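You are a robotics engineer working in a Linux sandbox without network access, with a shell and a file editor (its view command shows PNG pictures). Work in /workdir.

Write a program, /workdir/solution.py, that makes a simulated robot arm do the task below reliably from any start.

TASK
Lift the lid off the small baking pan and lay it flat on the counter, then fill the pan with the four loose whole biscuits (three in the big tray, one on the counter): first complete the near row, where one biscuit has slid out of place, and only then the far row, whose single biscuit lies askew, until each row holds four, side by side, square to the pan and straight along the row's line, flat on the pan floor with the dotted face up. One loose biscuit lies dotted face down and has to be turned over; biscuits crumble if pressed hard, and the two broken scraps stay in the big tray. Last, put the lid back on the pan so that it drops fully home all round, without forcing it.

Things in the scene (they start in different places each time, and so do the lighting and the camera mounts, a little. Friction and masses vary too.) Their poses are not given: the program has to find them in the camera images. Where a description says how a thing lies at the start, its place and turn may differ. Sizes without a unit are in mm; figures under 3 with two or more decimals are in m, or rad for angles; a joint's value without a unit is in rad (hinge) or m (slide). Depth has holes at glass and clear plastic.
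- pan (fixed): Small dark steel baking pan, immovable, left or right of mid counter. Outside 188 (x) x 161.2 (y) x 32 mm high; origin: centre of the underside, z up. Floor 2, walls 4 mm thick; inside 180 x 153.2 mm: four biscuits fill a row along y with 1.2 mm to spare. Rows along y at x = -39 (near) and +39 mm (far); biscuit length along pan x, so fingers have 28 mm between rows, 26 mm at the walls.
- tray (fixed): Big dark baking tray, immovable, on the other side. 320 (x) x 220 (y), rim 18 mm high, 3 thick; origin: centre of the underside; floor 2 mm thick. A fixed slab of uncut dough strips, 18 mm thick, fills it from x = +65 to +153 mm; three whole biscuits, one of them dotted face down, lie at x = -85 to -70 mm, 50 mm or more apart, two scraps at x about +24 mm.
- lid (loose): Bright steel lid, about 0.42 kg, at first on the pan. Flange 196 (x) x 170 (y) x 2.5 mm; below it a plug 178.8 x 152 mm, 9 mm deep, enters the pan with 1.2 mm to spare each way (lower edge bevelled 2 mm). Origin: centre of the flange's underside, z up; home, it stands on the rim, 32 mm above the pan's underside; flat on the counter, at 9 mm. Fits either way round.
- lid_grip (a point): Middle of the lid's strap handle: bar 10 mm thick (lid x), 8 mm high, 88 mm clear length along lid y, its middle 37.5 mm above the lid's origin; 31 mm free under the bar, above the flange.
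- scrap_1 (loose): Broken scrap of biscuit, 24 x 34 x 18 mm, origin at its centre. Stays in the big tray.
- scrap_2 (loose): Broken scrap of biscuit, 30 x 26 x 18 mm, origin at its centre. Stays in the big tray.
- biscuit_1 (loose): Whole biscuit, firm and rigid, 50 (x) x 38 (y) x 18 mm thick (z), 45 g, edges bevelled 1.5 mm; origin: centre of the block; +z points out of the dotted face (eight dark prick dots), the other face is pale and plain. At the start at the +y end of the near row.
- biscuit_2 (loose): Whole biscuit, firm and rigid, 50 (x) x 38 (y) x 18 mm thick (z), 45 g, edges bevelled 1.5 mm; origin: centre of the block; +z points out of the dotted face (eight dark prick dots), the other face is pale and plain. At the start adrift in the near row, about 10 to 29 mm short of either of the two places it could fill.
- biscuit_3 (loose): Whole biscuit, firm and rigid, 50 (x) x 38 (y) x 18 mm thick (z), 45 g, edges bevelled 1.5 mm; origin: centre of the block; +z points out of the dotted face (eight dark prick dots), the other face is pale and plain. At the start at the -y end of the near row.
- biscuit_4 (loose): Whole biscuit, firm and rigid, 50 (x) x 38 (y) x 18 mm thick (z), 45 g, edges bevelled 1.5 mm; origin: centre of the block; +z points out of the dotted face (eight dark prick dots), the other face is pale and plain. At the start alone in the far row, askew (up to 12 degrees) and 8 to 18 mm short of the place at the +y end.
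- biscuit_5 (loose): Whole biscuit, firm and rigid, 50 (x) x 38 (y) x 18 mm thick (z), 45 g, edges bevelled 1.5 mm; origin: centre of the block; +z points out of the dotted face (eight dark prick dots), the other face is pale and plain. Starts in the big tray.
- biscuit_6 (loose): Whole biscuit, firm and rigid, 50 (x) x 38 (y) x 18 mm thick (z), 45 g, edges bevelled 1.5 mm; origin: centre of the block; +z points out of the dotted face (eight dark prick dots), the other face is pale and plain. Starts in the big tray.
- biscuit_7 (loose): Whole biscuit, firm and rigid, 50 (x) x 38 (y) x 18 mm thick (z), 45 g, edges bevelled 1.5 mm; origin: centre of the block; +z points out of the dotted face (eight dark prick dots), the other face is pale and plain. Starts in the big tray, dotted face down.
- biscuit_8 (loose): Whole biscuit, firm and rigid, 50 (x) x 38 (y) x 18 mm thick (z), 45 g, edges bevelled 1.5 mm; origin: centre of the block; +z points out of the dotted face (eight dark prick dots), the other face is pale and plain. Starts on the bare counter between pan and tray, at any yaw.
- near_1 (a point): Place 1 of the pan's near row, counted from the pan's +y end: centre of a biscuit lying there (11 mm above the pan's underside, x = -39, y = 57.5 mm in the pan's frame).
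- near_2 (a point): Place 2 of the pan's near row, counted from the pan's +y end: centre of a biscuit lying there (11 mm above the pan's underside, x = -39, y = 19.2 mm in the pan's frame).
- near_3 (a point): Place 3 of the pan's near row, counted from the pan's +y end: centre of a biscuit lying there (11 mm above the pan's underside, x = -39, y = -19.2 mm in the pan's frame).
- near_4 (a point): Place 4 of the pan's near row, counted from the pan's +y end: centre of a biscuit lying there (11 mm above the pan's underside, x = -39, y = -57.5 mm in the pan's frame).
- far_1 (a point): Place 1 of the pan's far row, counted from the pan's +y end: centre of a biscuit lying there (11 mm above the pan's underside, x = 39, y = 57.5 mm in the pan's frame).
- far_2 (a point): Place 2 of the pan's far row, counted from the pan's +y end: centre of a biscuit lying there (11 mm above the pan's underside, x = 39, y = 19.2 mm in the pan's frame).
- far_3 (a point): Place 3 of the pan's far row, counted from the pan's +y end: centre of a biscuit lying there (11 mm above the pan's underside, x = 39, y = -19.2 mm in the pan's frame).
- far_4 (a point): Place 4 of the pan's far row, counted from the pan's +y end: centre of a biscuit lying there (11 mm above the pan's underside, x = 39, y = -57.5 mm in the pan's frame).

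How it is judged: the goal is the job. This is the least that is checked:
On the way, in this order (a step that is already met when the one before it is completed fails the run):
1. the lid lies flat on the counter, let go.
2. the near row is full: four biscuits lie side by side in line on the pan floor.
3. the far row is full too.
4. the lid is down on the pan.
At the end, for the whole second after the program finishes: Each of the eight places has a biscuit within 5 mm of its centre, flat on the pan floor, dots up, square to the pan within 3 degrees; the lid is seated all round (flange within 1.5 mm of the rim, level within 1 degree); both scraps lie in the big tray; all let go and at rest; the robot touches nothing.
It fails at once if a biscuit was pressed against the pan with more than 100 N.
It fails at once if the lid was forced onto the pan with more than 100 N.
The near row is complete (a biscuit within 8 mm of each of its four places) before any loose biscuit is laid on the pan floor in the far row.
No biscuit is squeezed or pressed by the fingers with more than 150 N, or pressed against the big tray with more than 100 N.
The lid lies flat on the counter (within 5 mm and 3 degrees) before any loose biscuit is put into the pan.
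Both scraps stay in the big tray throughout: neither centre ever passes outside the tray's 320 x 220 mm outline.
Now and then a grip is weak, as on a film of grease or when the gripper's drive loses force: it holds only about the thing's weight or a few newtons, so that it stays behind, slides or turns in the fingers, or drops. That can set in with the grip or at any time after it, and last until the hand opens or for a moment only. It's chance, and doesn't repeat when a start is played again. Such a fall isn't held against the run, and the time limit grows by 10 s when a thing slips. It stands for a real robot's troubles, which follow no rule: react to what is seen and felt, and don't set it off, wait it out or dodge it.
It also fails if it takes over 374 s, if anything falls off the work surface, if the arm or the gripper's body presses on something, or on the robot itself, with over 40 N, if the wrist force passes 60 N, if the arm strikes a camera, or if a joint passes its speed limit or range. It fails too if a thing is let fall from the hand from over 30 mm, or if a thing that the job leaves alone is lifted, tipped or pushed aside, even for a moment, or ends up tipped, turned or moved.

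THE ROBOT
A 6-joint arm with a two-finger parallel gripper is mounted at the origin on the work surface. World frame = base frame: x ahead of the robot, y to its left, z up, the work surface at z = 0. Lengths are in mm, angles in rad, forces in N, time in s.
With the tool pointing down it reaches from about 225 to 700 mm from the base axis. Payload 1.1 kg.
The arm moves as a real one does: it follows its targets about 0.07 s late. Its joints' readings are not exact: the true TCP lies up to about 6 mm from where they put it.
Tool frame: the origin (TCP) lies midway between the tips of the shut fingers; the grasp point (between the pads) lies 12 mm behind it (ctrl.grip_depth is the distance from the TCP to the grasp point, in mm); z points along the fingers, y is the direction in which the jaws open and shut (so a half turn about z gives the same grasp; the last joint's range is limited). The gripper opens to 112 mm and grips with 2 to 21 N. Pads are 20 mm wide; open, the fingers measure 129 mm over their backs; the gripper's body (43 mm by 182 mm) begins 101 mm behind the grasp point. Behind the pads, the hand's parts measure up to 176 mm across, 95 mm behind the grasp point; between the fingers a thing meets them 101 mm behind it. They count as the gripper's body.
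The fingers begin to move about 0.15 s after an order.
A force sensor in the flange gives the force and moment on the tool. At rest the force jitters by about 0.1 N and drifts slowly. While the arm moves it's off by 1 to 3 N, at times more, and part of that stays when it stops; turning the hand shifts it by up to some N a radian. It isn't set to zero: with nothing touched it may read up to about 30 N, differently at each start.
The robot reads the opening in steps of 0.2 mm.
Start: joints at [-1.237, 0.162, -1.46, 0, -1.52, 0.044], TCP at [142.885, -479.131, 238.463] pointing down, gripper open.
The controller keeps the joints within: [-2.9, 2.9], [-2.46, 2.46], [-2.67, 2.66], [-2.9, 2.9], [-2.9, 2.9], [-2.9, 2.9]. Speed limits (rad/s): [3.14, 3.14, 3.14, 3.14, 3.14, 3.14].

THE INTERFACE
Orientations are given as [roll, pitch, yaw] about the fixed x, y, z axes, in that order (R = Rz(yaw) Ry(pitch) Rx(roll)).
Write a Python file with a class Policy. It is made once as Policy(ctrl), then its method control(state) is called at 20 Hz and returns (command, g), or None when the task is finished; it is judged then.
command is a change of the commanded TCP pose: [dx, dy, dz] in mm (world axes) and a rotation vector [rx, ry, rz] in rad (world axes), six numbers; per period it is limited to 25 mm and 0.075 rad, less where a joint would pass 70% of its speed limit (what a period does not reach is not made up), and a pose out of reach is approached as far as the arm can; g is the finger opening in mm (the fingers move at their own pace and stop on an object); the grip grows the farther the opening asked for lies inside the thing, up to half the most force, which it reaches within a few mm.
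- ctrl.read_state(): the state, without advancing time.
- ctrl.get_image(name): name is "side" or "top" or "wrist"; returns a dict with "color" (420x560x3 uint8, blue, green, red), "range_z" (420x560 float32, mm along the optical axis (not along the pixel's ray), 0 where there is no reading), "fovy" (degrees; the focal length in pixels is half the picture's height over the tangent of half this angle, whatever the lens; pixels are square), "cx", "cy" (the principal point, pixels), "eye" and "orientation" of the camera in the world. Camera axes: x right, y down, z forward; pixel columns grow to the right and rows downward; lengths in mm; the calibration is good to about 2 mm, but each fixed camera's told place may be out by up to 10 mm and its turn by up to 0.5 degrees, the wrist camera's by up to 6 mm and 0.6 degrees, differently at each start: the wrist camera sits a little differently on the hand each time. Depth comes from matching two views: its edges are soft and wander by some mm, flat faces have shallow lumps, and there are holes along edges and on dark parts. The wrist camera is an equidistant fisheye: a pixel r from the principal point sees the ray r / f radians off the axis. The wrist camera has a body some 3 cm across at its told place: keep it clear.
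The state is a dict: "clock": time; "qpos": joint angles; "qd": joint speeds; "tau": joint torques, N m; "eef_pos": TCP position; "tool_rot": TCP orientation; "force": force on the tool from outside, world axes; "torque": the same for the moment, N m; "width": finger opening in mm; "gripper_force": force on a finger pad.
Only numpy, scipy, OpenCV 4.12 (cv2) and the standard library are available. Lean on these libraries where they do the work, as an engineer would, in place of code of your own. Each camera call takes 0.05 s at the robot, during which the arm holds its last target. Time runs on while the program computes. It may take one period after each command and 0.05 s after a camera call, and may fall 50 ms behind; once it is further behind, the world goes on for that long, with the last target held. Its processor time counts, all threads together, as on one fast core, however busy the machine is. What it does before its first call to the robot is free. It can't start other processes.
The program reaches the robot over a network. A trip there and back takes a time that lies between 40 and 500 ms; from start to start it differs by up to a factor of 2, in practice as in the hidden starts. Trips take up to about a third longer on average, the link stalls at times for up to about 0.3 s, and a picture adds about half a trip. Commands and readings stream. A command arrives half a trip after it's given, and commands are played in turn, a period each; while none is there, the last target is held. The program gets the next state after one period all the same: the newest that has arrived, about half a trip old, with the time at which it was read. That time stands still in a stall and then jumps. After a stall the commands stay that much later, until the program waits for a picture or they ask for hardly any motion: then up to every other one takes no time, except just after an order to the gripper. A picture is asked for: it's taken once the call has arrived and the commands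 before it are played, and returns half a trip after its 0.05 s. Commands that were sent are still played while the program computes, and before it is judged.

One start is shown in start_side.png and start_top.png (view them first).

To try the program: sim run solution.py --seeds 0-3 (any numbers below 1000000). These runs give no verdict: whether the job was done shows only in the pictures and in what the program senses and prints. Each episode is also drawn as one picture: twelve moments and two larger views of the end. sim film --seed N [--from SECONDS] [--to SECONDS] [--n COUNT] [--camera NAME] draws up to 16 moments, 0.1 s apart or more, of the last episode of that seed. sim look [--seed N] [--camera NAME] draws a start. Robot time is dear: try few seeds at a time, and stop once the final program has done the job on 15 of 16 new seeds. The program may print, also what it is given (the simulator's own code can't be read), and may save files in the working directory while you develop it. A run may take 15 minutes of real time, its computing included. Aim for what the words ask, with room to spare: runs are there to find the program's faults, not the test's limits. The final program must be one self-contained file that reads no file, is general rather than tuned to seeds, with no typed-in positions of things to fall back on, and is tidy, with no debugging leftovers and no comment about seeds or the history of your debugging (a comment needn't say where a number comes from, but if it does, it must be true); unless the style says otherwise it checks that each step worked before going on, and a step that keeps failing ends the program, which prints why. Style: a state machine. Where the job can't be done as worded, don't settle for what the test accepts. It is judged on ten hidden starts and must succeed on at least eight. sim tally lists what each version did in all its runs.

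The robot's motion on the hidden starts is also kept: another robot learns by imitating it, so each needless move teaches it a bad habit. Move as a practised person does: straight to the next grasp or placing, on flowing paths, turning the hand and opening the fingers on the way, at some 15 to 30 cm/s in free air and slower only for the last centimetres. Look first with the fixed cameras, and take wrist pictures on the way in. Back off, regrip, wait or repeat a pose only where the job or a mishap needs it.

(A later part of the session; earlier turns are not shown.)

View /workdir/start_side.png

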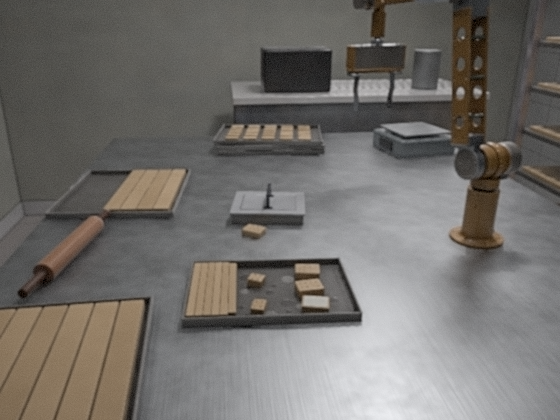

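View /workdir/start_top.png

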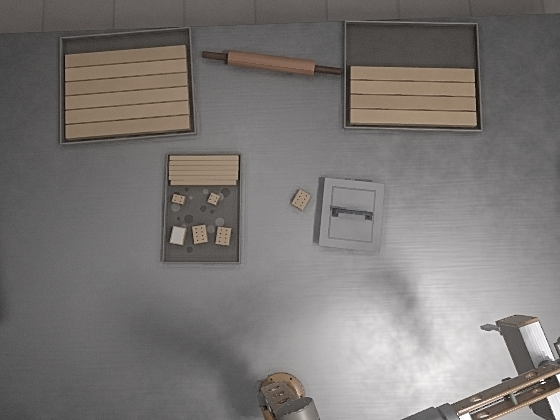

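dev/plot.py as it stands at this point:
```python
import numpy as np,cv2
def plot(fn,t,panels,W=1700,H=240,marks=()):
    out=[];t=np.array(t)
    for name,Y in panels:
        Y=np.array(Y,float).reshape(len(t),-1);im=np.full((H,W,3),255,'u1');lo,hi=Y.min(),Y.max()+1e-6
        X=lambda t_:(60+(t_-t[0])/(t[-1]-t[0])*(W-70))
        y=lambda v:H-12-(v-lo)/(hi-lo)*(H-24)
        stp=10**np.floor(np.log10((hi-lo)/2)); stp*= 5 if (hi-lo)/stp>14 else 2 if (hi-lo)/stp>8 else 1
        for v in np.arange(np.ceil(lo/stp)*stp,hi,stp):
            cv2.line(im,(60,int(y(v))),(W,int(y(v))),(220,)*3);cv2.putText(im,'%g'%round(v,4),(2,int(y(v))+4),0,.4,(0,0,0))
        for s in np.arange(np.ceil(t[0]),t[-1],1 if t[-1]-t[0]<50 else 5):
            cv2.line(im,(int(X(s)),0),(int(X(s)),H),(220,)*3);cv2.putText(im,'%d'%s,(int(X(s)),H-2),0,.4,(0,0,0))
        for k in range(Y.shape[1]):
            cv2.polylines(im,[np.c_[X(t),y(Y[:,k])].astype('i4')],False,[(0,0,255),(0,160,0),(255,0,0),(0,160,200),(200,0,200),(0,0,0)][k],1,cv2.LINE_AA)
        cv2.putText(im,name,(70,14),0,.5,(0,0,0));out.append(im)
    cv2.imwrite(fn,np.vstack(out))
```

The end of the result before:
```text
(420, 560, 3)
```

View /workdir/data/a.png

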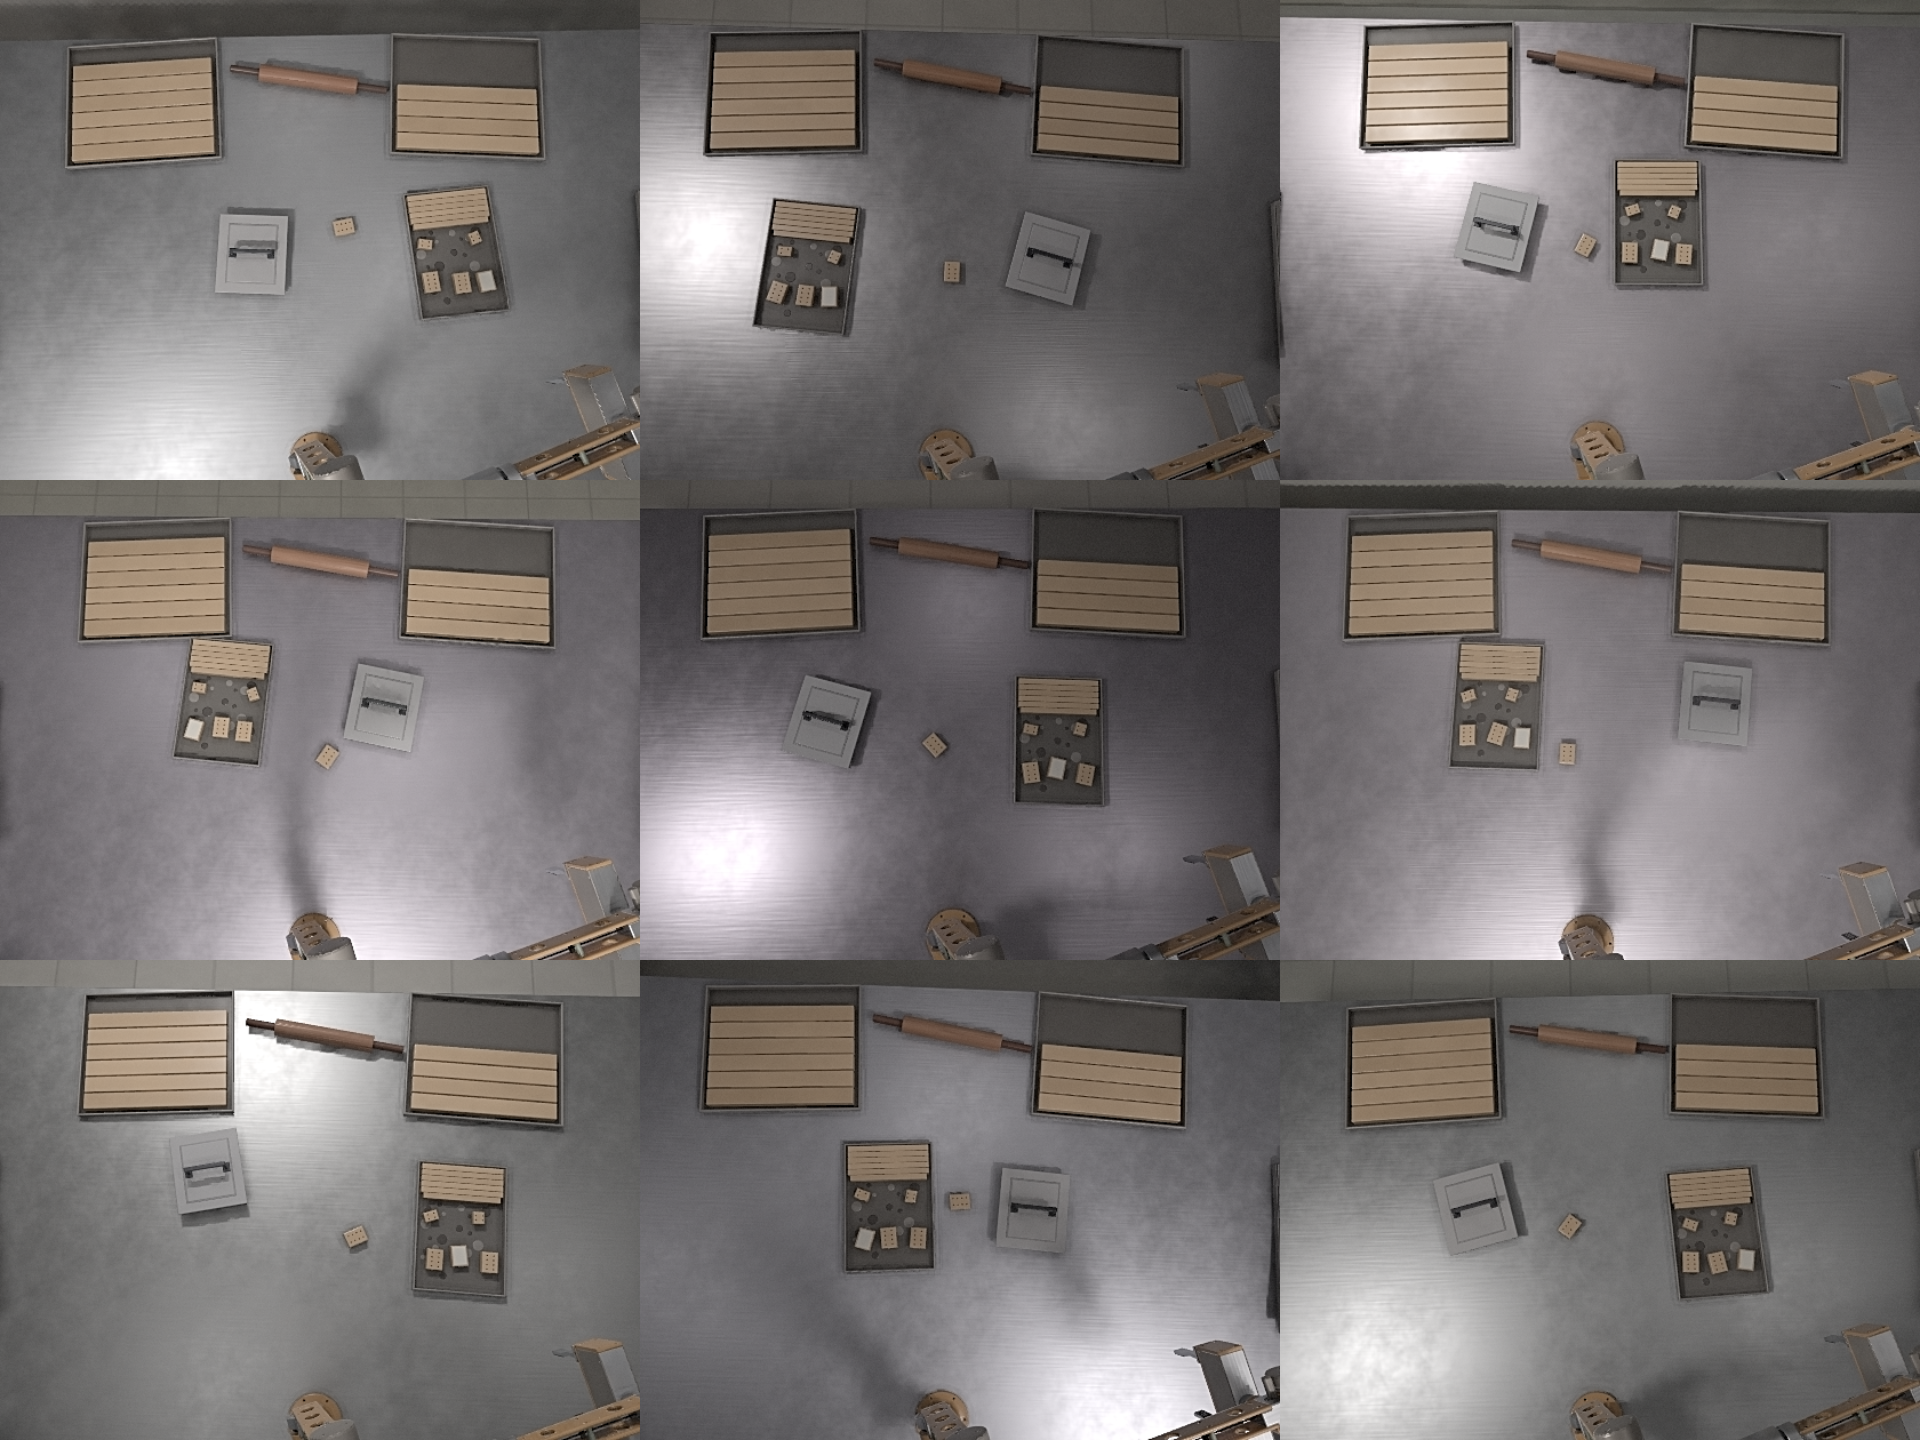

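```bash
cd /workdir; cat > dev/p1.py <<'E'
import numpy as np, pickle, time
class Policy:
    def __init__(s, ctrl): s.c=ctrl
    def control(s, st):
        ims=[(n,s.c.get_image(n),s.c.read_state()) for n in ('top','side','wrist','wrist')]
        print(st['eef_pos'],st['tool_rot'],[i[2]['clock'] for i in ims])
        pickle.dump(ims,open('/workdir/data/start_%d.pkl'%int(abs(st['force'][0])*1000),'wb'))
E
sim run dev/p1.py --seeds 1-8 | grep -v -e peaks -e drawn -e printed
cat > dev/p2.py <<'E'
import numpy as np, pickle, time
from scipy.spatial.transform import Rotation as Ro
class Policy:
    def __init__(s, ctrl):
        s.c=ctrl; s.g=s.run(); s.log=[]; s.im=[]; s.w=112
    def control(s, st):
        s.st=st
        if not s.log: s.p=np.array([142.885,-479.131,238.463]); s.R=Ro.from_euler('xyz',[np.pi,0,-1.281])
        s.log.append((dict(st),s.p.copy(),s.R.as_rotvec(),s.w))
        try: return next(s.g)
        except StopIteration:
            pickle.dump((s.log,s.im),open('/workdir/data/p2.pkl','wb')); return None
    def snap(s,n):
        im=s.c.get_image(n); s.im.append((n,im,s.c.read_state(),len(s.log)))
    def move(s,p,R,T,hold=10):
        p0=s.p.copy();R0=s.R; rv=(R*R0.inv()).as_rotvec(); n=int(T*20)
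        for i in range(1,n+1):
            u=i/n;u=u*u*(3-2*u)
            q=p0+(np.array(p)-p0)*u; Q=Ro.from_rotvec(rv*u)*R0
            d=np.r_[q-s.p,(Q*s.R.inv()).as_rotvec()]; s.p=q;s.R=Q
            yield d,s.w
        for i in range(hold): yield np.zeros(6),s.w
    def guard(s,v,F,n):
        f0=s.st['force'].copy()
        for i in range(n):
            if np.linalg.norm(s.st['force']-f0)>F: break
            s.p=s.p+v; yield np.r_[v,0,0,0],s.w
        for i in range(30): yield np.zeros(6),s.w
    def run(s):
        s.snap('wrist'); s.snap('top')
        D=lambda y:Ro.from_euler('xyz',[np.pi,0,y])
        c=[400,190,50]
        yield from s.move([400,100,120],D(-1.2),3,0)
        yield from s.move(c,D(-1.57),1); s.snap('wrist')
        for y in (-0.8,0,0.8,1.57):
            yield from s.move(c,D(y),1); s.snap('wrist')
        s.w=60
        yield from s.move([400,190,130],D(0),2); s.snap('wrist')
        yield from s.move([400,190,130],Ro.from_rotvec([0,.5,0])*D(0),1); s.snap('wrist')
        yield from s.move([400,190,130],Ro.from_rotvec([0,-.5,0])*D(0),2); s.snap('wrist')
        yield from s.move([400,190,130],Ro.from_rotvec([.5,0,0])*D(0),2); s.snap('wrist')
        yield from s.move([400,190,130],Ro.from_rotvec([-.5,0,0])*D(0),2); s.snap('wrist')
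        yield from s.move([420,0,60],D(-1.57),2,0);
        yield from s.move([420,0,12],D(-1.57),1); s.snap('wrist')
        yield from s.guard(np.array([0,0,-.25]),5,100); s.snap('wrist')
        yield from s.move([420,0,30],D(-1.57),1)
        s.w=35
        yield from s.move([520,-245,110],D(-1.4),2); s.snap('wrist')
E
sim run dev/p2.py --seeds 0
```

```text
seed 1: ran (2.78 s)
    [ 143.21862171 -477.65677733  235.45839756] [-3.13885229  0.00377475 -1.28114774] [0.2583, 0.625, 1.0167, 1.375]
seed 2: ran (2.68 s)
    [ 143.21998912 -477.65614367  235.45876345] [-3.13885091  0.00377556 -1.28114696] [0.275, 0.6167, 0.9167, 1.2583]
seed 3: ran (3.03 s)
    [ 143.21942441 -477.65700444  235.45822135] [-3.13885097  0.00377302 -1.28114639] [0.3083, 0.7, 1.1917, 1.6083]
seed 4: ran (2.77 s)
    [ 143.21963772 -477.65674432  235.45852297] [-3.13884976  0.00377403 -1.28114657] [0.2667, 0.625, 0.9417, 1.35]
seed 5: ran (2.68 s)
    [ 143.21867925 -477.65697694  235.45930377] [-3.13885333  0.00377231 -1.28114406] [0.4333, 0.725, 1.0083, 1.275]
seed 6: ran (2.63 s)
    [ 143.21772978 -477.6562645   235.45934974] [-3.13885174  0.00377505 -1.28115046] [0.175, 0.4917, 0.775, 1.25]
seed 7: ran (3.11 s)
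    [ 143.21756719 -477.65715549  235.45829821] [-3.13885404  0.00377468 -1.28114638] [0.3083, 0.7583, 1.1583, 1.7]
seed 8: ran (2.69 s)
    [ 143.21918567 -477.65604111  235.45761499] [-3.13885001  0.00377517 -1.28114925] [0.275, 0.6583, 0.9667, 1.3]
8 run
seed 0: ran (40.71 s)
  peaks (forces smoothed over 0.04 s; joint_speed as a share of its limit): {'wrist_N': 12.98, 'joint_speed': 0.38}
seed 0 drawn, picture: /workdir/pics/film_10_0.png
1 run
```

```bash
cd /workdir; cat > dev/v3.py <<'E'
import pickle,numpy as np,cv2,glob
from plot import plot
from scipy.spatial.transform import Rotation as Ro
np.set_printoptions(precision=3,suppress=True,linewidth=180)
O=[]
for f in sorted(glob.glob('data/start_*.pkl')):
    ims=pickle.load(open(f,'rb'));n,im,st=ims[2]
    R=Ro.from_euler('xyz',st['tool_rot']);C=Ro.from_euler('xyz',im['orientation'])
    print(f,im['fovy'],im['cx'],im['cy'],R.inv().apply(im['eye']-st['eef_pos']),(R.inv()*C).as_euler('xyz',degrees=True),st['width'])
    O.append(cv2.resize(im['color'][210:330,110:450],None,fx=2.5,fy=2.5,interpolation=cv2.INTER_CUBIC))
cv2.imwrite('data/b.png',np.vstack([np.hstack(O[i:i+2]) for i in (0,2,4,6)]))
log,ims=pickle.load(open('data/p2.pkl','rb'))
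I=[i[1]['color'] for i in ims[2:]];I+=[I[0]*0]*3
cv2.imwrite('data/c.png',np.vstack([np.hstack(I[i:i+4]) for i in (0,4,8,12)]))
for n,im,st,k in ims:
    s,p,r,w=log[min(k,len(log)-1)];R=Ro.from_euler('xyz',st['tool_rot'])
    print(k,st['eef_pos']-p,np.degrees((R*Ro.from_rotvec(r).inv()).as_rotvec()))
L=log[ims[-3][3]-30:ims[-2][3]+20]
plot('data/a.png',[l[0]['clock'] for l in L],[('z',[[min(l[0]['eef_pos'][2],14),min(l[1][2],14)] for l in L]),('xy',[(l[0]['eef_pos']-l[1])[:2] for l in L]),('F',[l[0]['force']-L[0][0]['force'] for l in L])])
E
python3 dev/v3.py
```

View /workdir/data/a.png

View /workdir/data/b.png

View /workdir/data/c.png

```text
data/start_14714.pkl 65.43752581663875 280.60369286870235 206.02774318655437 [  67.984    5.588 -173.236] [-13.81    0.017  89.961] 111.655
data/start_1821.pkl 65.43752581663875 280.60369286870235 206.02774318655437 [  67.987    5.591 -173.237] [-13.81    0.017  89.961] 111.655
data/start_2799.pkl 65.43752581663875 280.60369286870235 206.02774318655437 [  67.994    5.602 -173.237] [-13.81    0.017  89.962] 111.655
data/start_280.pkl 65.43752581663875 280.60369286870235 206.02774318655437 [  67.994    5.6   -173.233] [-13.81    0.017  89.961] 111.655
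data/start_3487.pkl 65.43752581663875 280.60369286870235 206.02774318655437 [  67.984    5.59  -173.227] [-13.811   0.017  89.961] 111.655
data/start_488.pkl 65.43752581663875 280.60369286870235 206.02774318655437 [  67.994    5.6   -173.233] [-13.81    0.017  89.962] 111.655
data/start_5885.pkl 65.43752581663875 280.60369286870235 206.02774318655437 [  67.989    5.595 -173.24 ] [-13.81    0.017  89.962] 111.655
data/start_6441.pkl 65.43752581663875 280.60369286870235 206.02774318655437 [  67.987    5.591 -173.237] [-13.81    0.017  89.961] 111.655
1 [ 0.124  0.999 -2.895] [ 0.251 -0.089 -0.012]
1 [ 0.123  0.999 -2.895] [ 0.251 -0.089 -0.012]
91 [ 0.03   0.002 -0.029] [ 0.    -0.003 -0.347]
121 [ 0.011  0.019 -0.036] [ 0.004  0.001 -0.286]
151 [0.044 0.077 0.056] [ 0.012  0.004 -0.325]
181 [0.072 0.014 0.062] [ 0.003  0.    -0.306]
211 [ 0.085 -0.066 -0.076] [-0.012 -0.001  0.175]
261 [-0.023  0.005 -0.031] [-0.013 -0.204 -0.02 ]
291 [ 0.215 -0.004  0.143] [0.023 0.077 0.005]
341 [-0.139  0.142  0.189] [-0.033 -0.051 -0.025]
391 [ 0.319 -0.447 -0.061] [ 0.097 -0.007 -0.074]
441 [-0.025  0.48   0.152] [-0.031  0.044  0.173]
511 [-0.024  0.005  0.192] [ 0.006  0.006 -0.002]
599 [0.029 0.03  2.78 ] [-0.004  0.052  0.012]
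679 [-0.106 -0.102 -0.051] [0.005 0.006 0.01 ]
```

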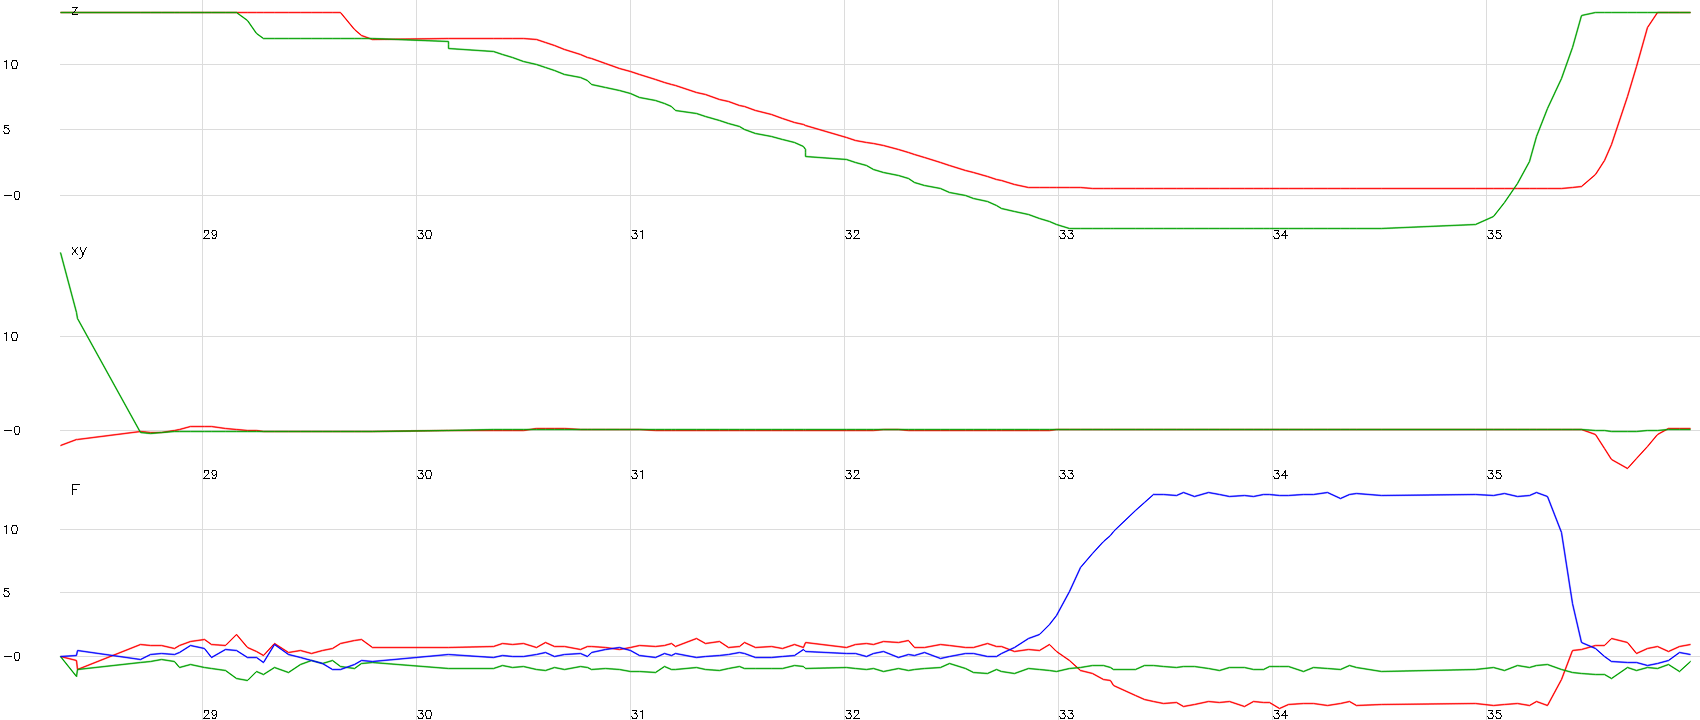

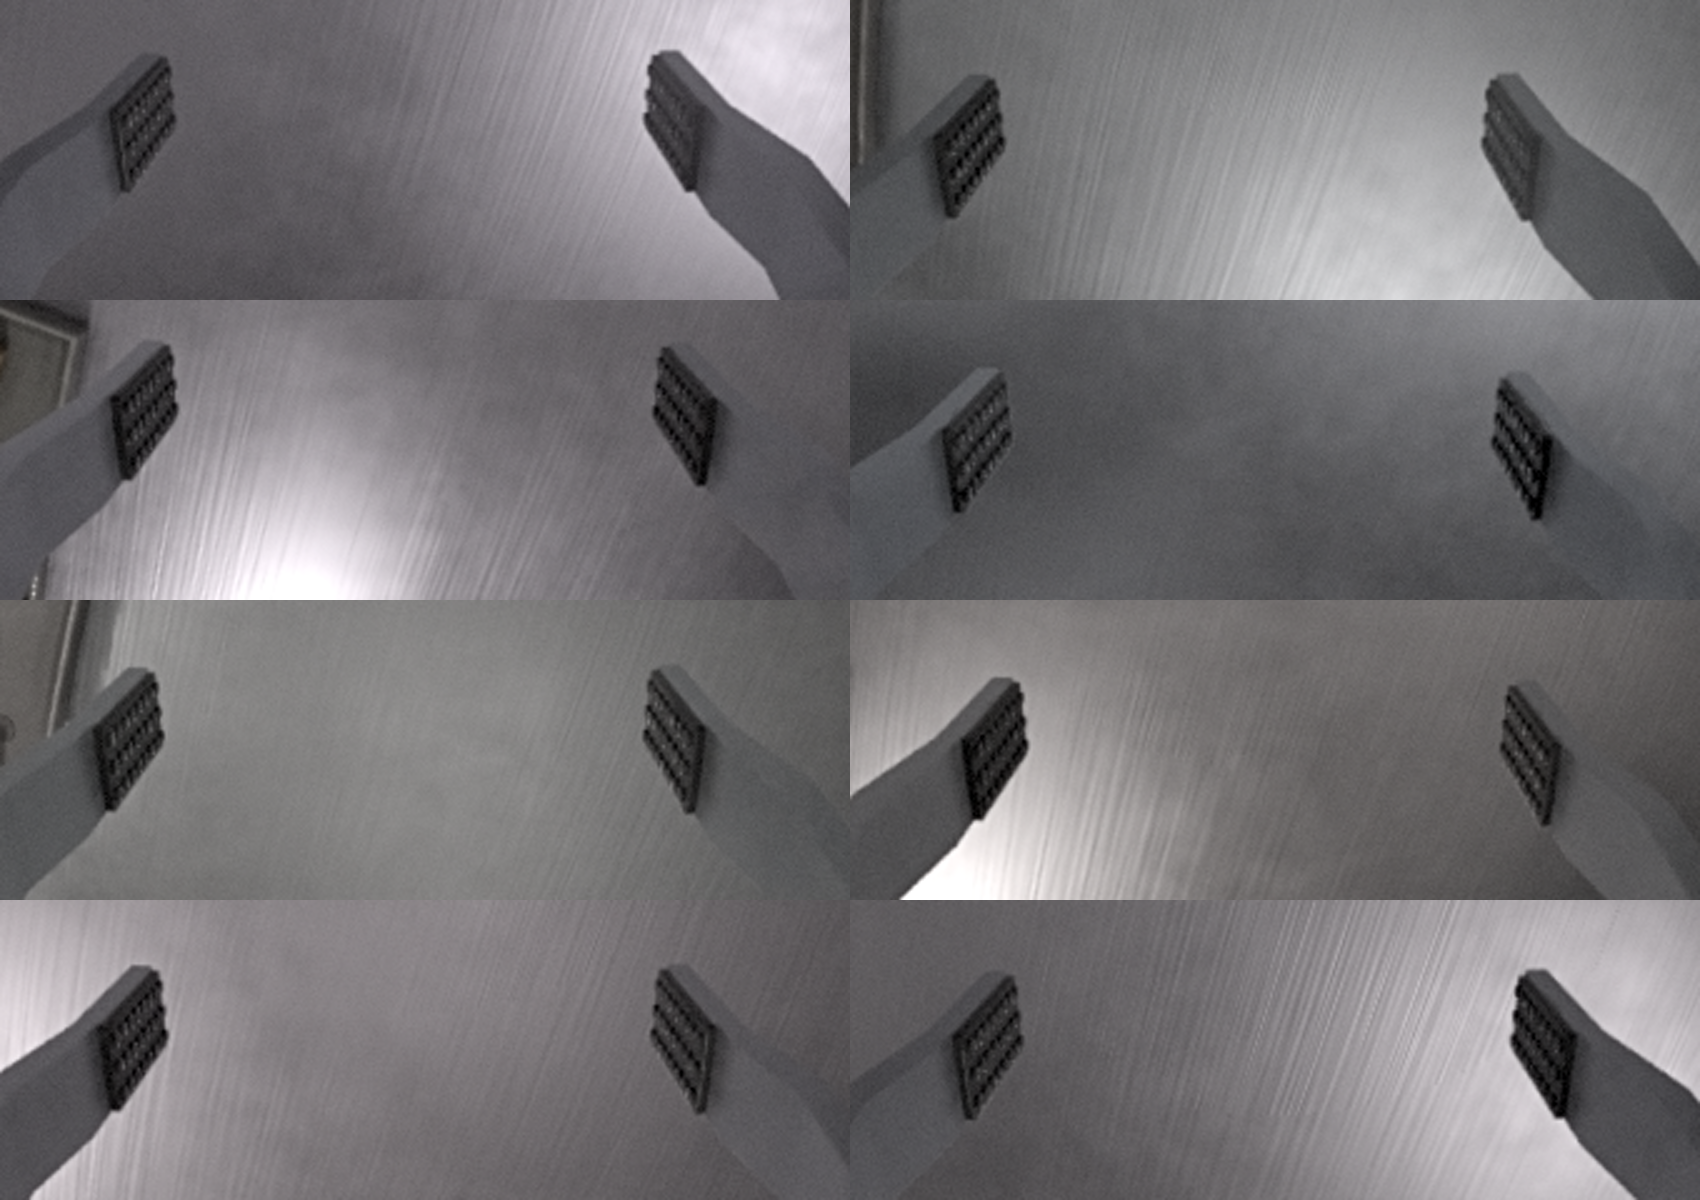

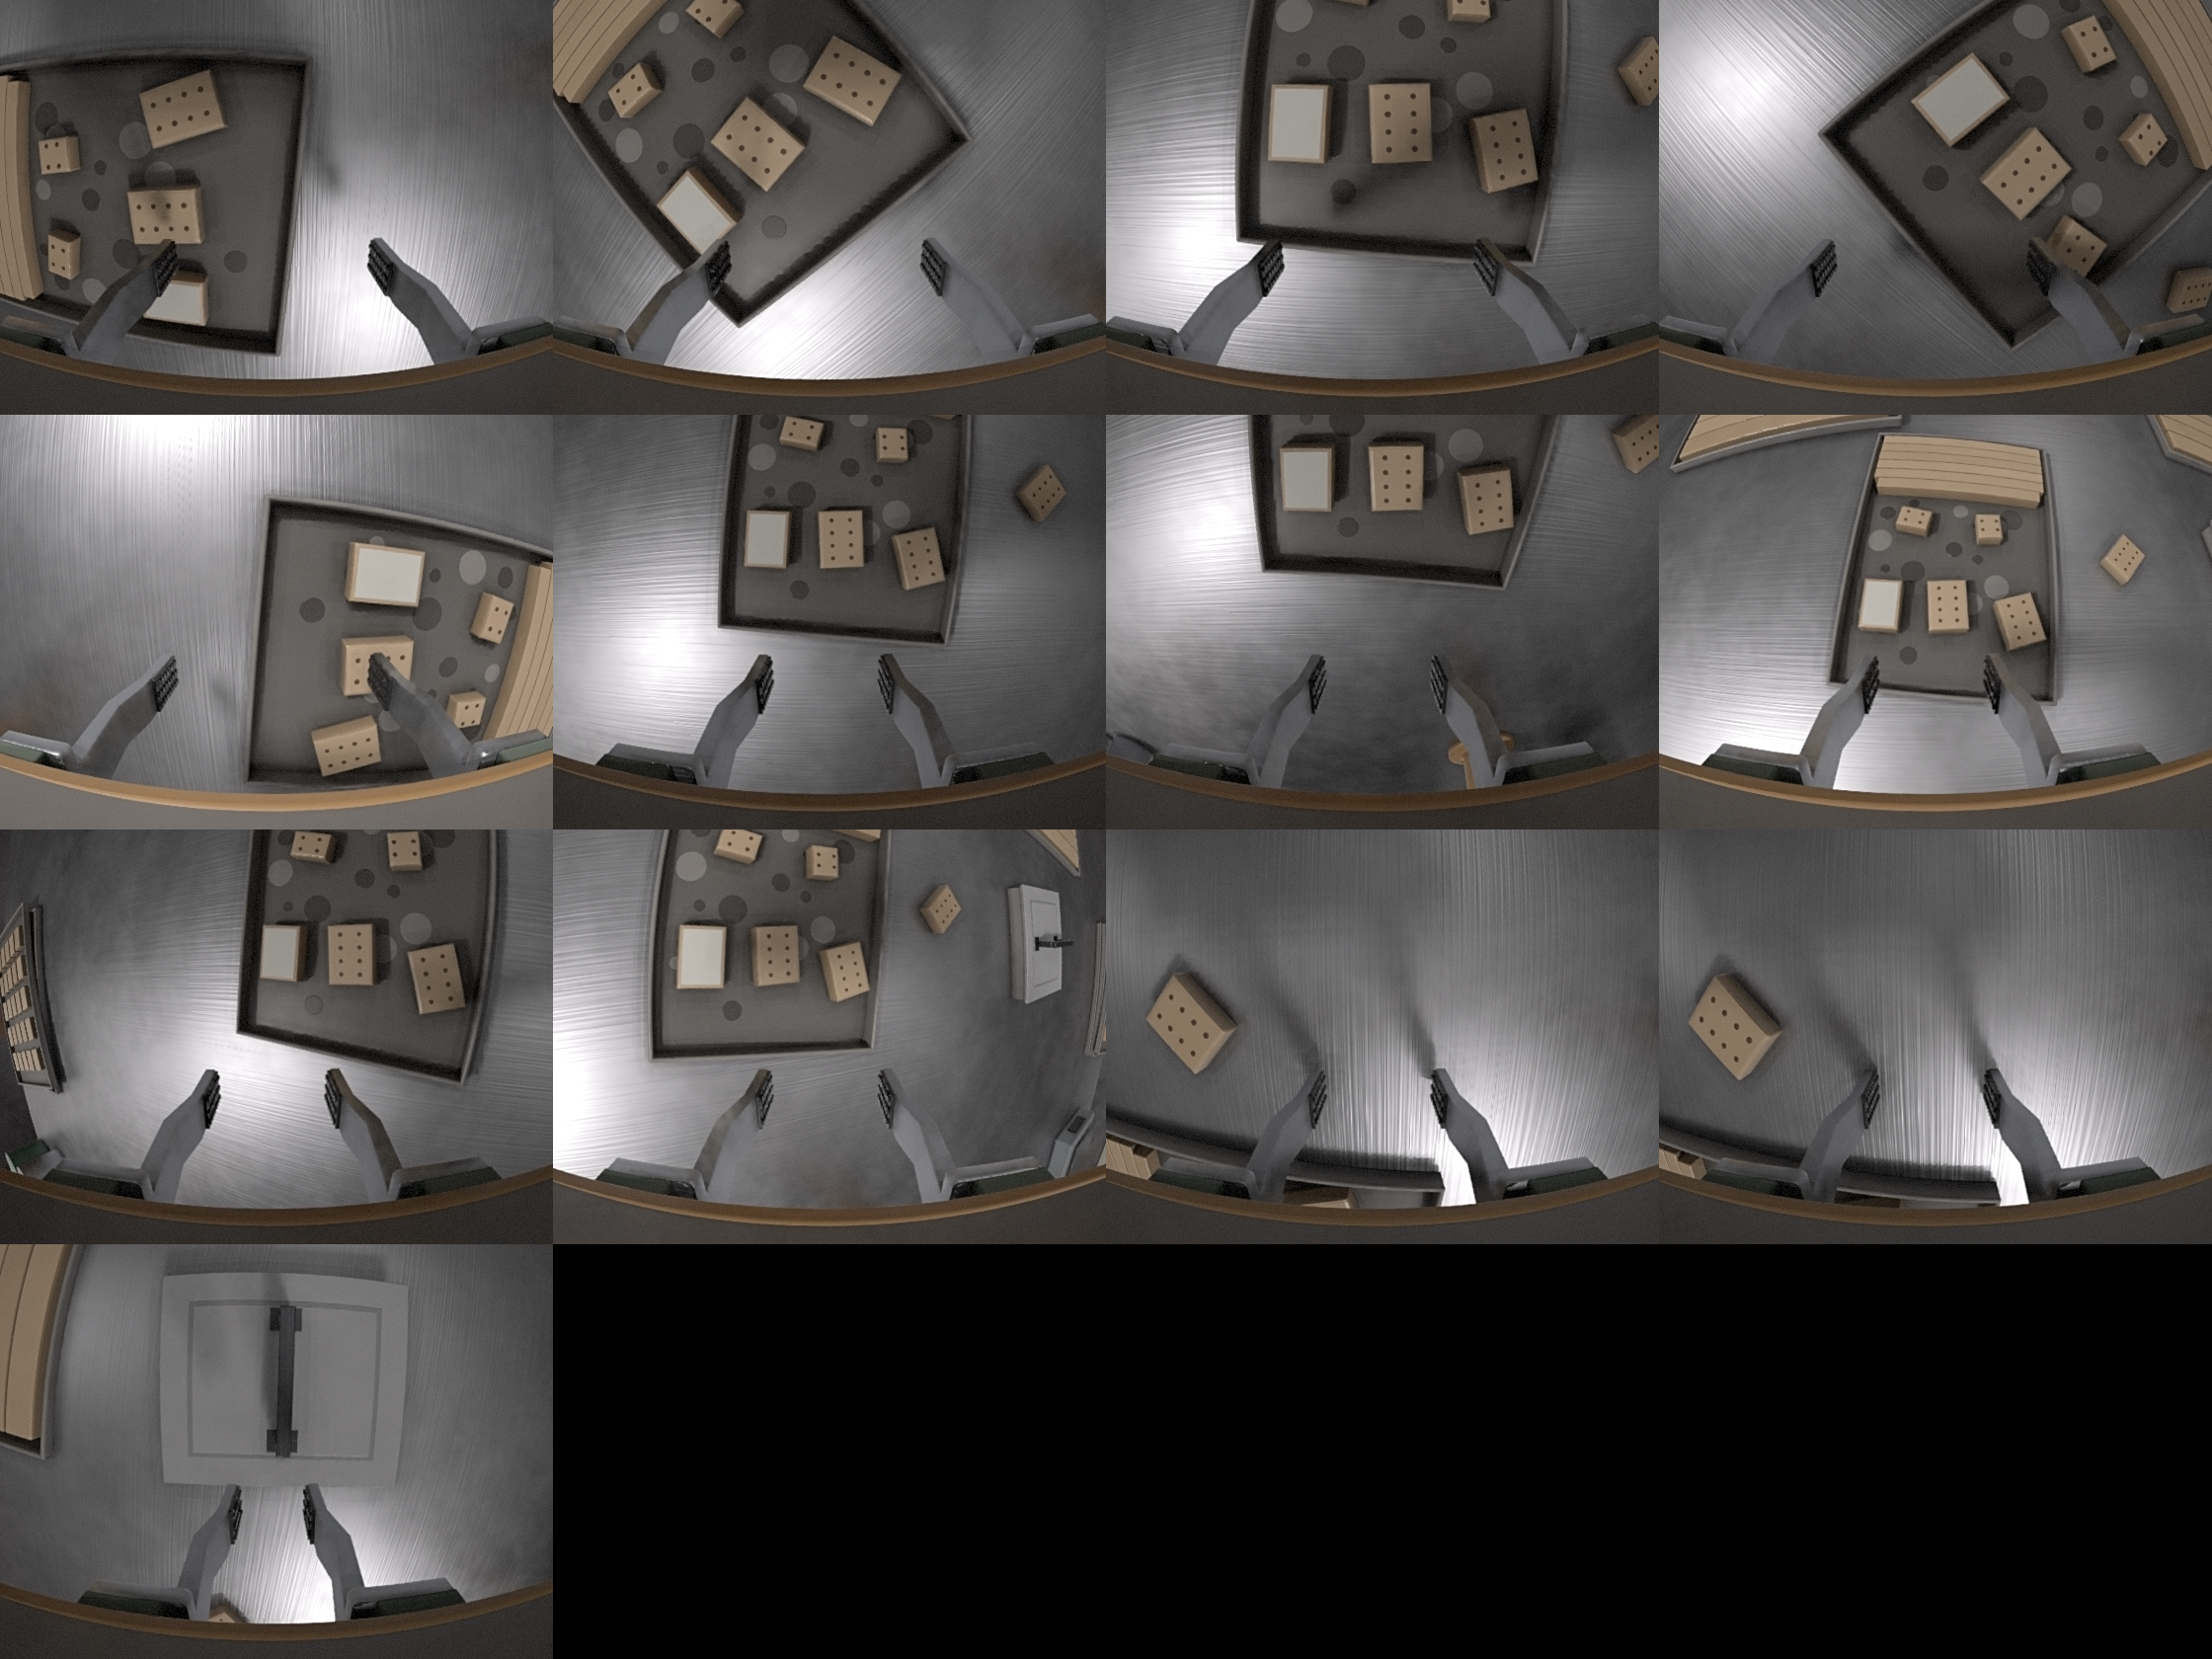

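```bash
cd /workdir; cat > dev/v4.py <<'E'
import pickle,numpy as np,cv2,glob
from scipy.spatial.transform import Rotation as Ro
from scipy.optimize import least_squares
from scipy import ndimage as ni
np.set_printoptions(precision=3,suppress=True,linewidth=180)
log,ims=pickle.load(open('data/p2.pkl','rb'))
def rays(u,v,f,cx,cy):
    x=(u-cx)/f;y=(v-cy)/f;r=np.hypot(x,y)+1e-9;k=np.tan(r)/r
    return np.stack([x*k,y*k,np.ones_like(x)],-1)
def proj(P,f,cx,cy):
    r=np.hypot(P[...,0],P[...,1]);t=np.arctan2(r,P[...,2])
    return np.stack([cx+f*t*P[...,0]/r,cy+f*t*P[...,1]/r],-1)
def dots(im):
    c=im['color'].astype('f4');R=cv2.GaussianBlur(c[...,2],(0,0),.7)
    k=cv2.getStructuringElement(cv2.MORPH_ELLIPSE,(11,11));cl=cv2.morphologyEx(R,cv2.MORPH_CLOSE,k)
    cs=cv2.GaussianBlur(c,(0,0),1);tan=cv2.morphologyEx(((cs[...,2]-cs[...,0])/(cs[...,2]+5)>.2).astype('u1'),cv2.MORPH_CLOSE,k)
    d=(cl-R)/cl*cv2.erode(tan,np.ones((3,3)))
    n,L,s,_=cv2.connectedComponentsWithStats((d>.2).astype('u1'))
    return np.array([ni.center_of_mass(d,L,i)[::-1] for i in range(1,n) if 5<s[i,4]<90 and s[i,4]>.55*s[i,2]*s[i,3]])
V=ims[2:12];f0=210/np.tan(np.radians(V[0][1]['fovy'])/2);cx,cy=V[0][1]['cx'],V[0][1]['cy']
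E0=np.array([67.99,5.59,-173.235]);C0=Ro.from_euler('xyz',[-13.81,.017,89.961],degrees=True)
obs=[]
for n,im,st,k in V:
    d=dots(im);z=ni.map_coordinates(cv2.medianBlur(im['range_z'],5),d.T[::-1],order=1)
    C=Ro.from_euler('xyz',im['orientation']);P=C.apply(rays(*d.T,f0,cx,cy)*z[:,None])+im['eye']
    R=C*C0.inv();p=im['eye']-R.apply(E0)
    m=(P[:,0]<500)&(P[:,0]>400)&(P[:,2]<30)&(P[:,2]>15)&(P[:,1]>100)
    obs.append((d[m],z[m],P[m],R,p))
ref=obs[2][2];print(len(ref));
A=[]
for i,(d,z,P,R,p) in enumerate(obs):
    Q=P.copy()
    best=max(((np.linalg.norm((P+r-q)[:,None]-ref,axis=2).min(1)<1.5).sum()-.01*np.linalg.norm(r-q),tuple(r-q)) for r in ref for q in P if np.linalg.norm(r-q)<12)
    D=np.linalg.norm((P+best[1])[:,None]-ref,axis=2);m=D.min(1)<2;print(i,m.sum(),np.array(best[1]))
    A.append((d[m],z[m],D.argmin(1)[m],R,p))
def res(x,full=False):
    X=x[12:].reshape(-1,3);o=[];oz=[]
    for d,z,j,R,p in A:
        Pc=(C0*Ro.from_rotvec(np.radians(x[3:6]))).inv().apply(R.inv().apply(X[j]-p)-E0-x[:3])
        o.append((proj(Pc,f0*(1+x[6]/100),cx+x[7],cy+x[8])-d).ravel());oz.append((Pc[:,2]*(1+x[9]/100)+x[10]-z))
        if full:print(o[-1].reshape(-1,2).mean(0),o[-1].reshape(-1,2).std(0),oz[-1].mean())
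    return np.concatenate(o+[a*.3 for a in oz]+[x[6:12]*PW])
for PW in (np.ones(6)*100,np.array([.1,100,100,.1,100,1]),np.ones(6)*.1):
    r=least_squares(res,np.r_[np.zeros(12),ref.ravel()]);print(r.x[:12],r.fun.std());res(r.x,True)
    X=r.x[12:].reshape(-1,3)
    for g in (X[X[:,1]>190],X[X[:,1]<190]):
        g=g-g.mean(0);u=np.linalg.svd(g)[2];print((g@u.T).T[:2])
    print(X[:,2].mean())
    if PW[0]==100: x0=r.x
# table height under the touching fingertips, pad outline
Cc=C0*Ro.from_rotvec(np.radians(x0[3:6]));Ec=E0+x0[:3]
v,u=np.mgrid[:420,:560];ry=rays(u*1.,v*1.,f0,cx,cy)
im=ims[13][1];P=Cc.apply((ry*im['range_z'][...,None]).reshape(-1,3))+Ec;Q=P[(abs(P[:,2])<4)&(abs(P[:,1])<80)&(P[:,0]>15)]
print('touch plane',np.linalg.lstsq(np.c_[Q[:,:2],np.ones(len(Q))],Q[:,2],rcond=None)[0])
O=[]
for im,w in((ims[0][1],112),(ims[7][1],60)):
    I=cv2.resize(im['color'],None,fx=8,fy=8,interpolation=cv2.INTER_CUBIC);I=cv2.convertScaleAbs(I,alpha=1.8)
    for s in(-1,1):
        B=np.array([[x,s*(w/2+y),z] for x in(-10,10) for y in(0,3) for z in(-23,0)])
        uv=proj(Cc.inv().apply(B-Ec),f0,cx,cy)*8+3.5
        for q in uv:cv2.circle(I,tuple(q.astype(int)),2,(0,0,255),-1)
        c=uv.mean(0).astype(int);O.append(I[c[1]-300:c[1]+300,c[0]-200:c[0]+200])
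cv2.imwrite('data/a.png',np.hstack(O))
E
python3 dev/v4.py
```

View /workdir/data/a.png

```text
13
0 12 [-1.894 -6.996 -0.624]
1 12 [ 0.443 -3.906 -0.685]
2 13 [0. 0. 0.]
3 10 [-3.113  2.361  0.222]
4 7 [-7.02   1.994 -0.505]
5 12 [ 0.576 -1.042 -0.087]
6 12 [-1.083 -0.864 -2.238]
7 12 [ 0.837 -0.361  1.991]
8 12 [-0.487 -0.665  0.081]
9 12 [ 0.933 -1.657 -0.858]
[ 3.105 -3.925  1.601  0.354  0.444  0.859 -0.    -0.     0.    -0.    -0.     0.   ] 0.21258493285044075
[-0.095  0.06 ] [0.112 0.124] -0.39880684999700594
[ 0.031 -0.017] [0.074 0.054] -0.08645156606237474
[-0.063 -0.052] [0.041 0.056] -0.009693091826070836
[-0.08  -0.112] [0.068 0.067] -0.07353769325642076
[0.065 0.078] [0.079 0.134] -0.48174974885960914
[ 0.172 -0.187] [0.049 0.071] 0.24172635354816427
[-0.292  0.228] [0.266 0.078] 0.9970775845133298
[-0.166 -0.412] [0.125 0.098] -0.5045749369106005
[0.572 0.308] [0.128 0.089] 0.5768588533344451
[-0.093  0.089] [0.107 0.075] 0.13322113062291882
[[0.]
 [0.]]
[[-35.085 -20.118 -31.34  -16.324  35.089 -27.571 -12.617  40.963 -23.765  -8.83   46.852  52.745]
 [ 11.773  17.236   1.465   6.979  15.77   -8.839  -3.327   6.481 -19.136 -13.678  -2.75  -11.974]]
21.074109589760756
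[ 3.711 -4.044  1.779  0.324  0.487  0.908 -0.732 -0.    -0.    -0.355 -0.     0.   ] 0.19942865917272165
[-0.121  0.075] [0.084 0.104] -0.30711928837888064
[ 0.002 -0.063] [0.069 0.054] -0.05027593163728975
[-0.048 -0.105] [0.047 0.061] 0.0870758229203764
[-0.09  -0.149] [0.046 0.054] 0.16733031108107355
[ 0.029 -0.079] [0.092 0.064] -0.0777090408647244
[ 0.163 -0.114] [0.043 0.07 ] 0.06068676292421552
[-0.229  0.259] [0.21  0.055] 0.38521036145904947
[-0.184 -0.405] [0.13  0.115] -0.3698668895790386
[0.578 0.332] [0.09  0.083] 0.19347039062207472
[-0.069  0.202] [0.099 0.073] -0.008801000959337557
[[0.]
 [0.]]
[[-35.486 -20.35  -31.701 -16.513  35.495 -27.892 -12.766  41.438 -24.042  -8.934  47.394  53.357]
 [ 11.914  17.434   1.483   7.058  15.953  -8.941  -3.368   6.555 -19.356 -13.838  -2.781 -12.113]]
20.015873356686207
[ 3.868 -4.295  0.784  0.331  0.262  0.894 -0.41  -1.592  0.159 -0.185 -1.382  0.   ] 0.19417170938664183
[-0.107  0.073] [0.096 0.093] -0.005839279213761965
[ 0.041 -0.055] [0.068 0.05 ] 0.05096719688352399
[-0.029 -0.111] [0.075 0.07 ] -0.03598597985373212
[-0.065 -0.15 ] [0.049 0.049] -0.09257913762399142
[ 0.017 -0.024] [0.07  0.075] -0.2131923925207835
[ 0.143 -0.131] [0.05  0.068] 0.06489883548012661
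[-0.24   0.272] [0.197 0.048] 0.23454921386772298
[-0.218 -0.394] [0.144 0.105] -0.2604839555949307
[0.555 0.315] [0.075 0.077] -0.06797656170141171
[-0.097  0.181] [0.098 0.071] 0.23717056130565575
[[0.]
 [0.]]
[[-35.525 -20.365 -31.741 -16.533  35.555 -27.935 -12.79   41.5   -24.088  -8.96   47.457  53.425]
 [ 11.933  17.456   1.488   7.068  15.971  -8.948  -3.371   6.56  -19.379 -13.855  -2.789 -12.134]]
19.966414962078566
touch plane [ 0.001 -0.003 -0.41 ]
```

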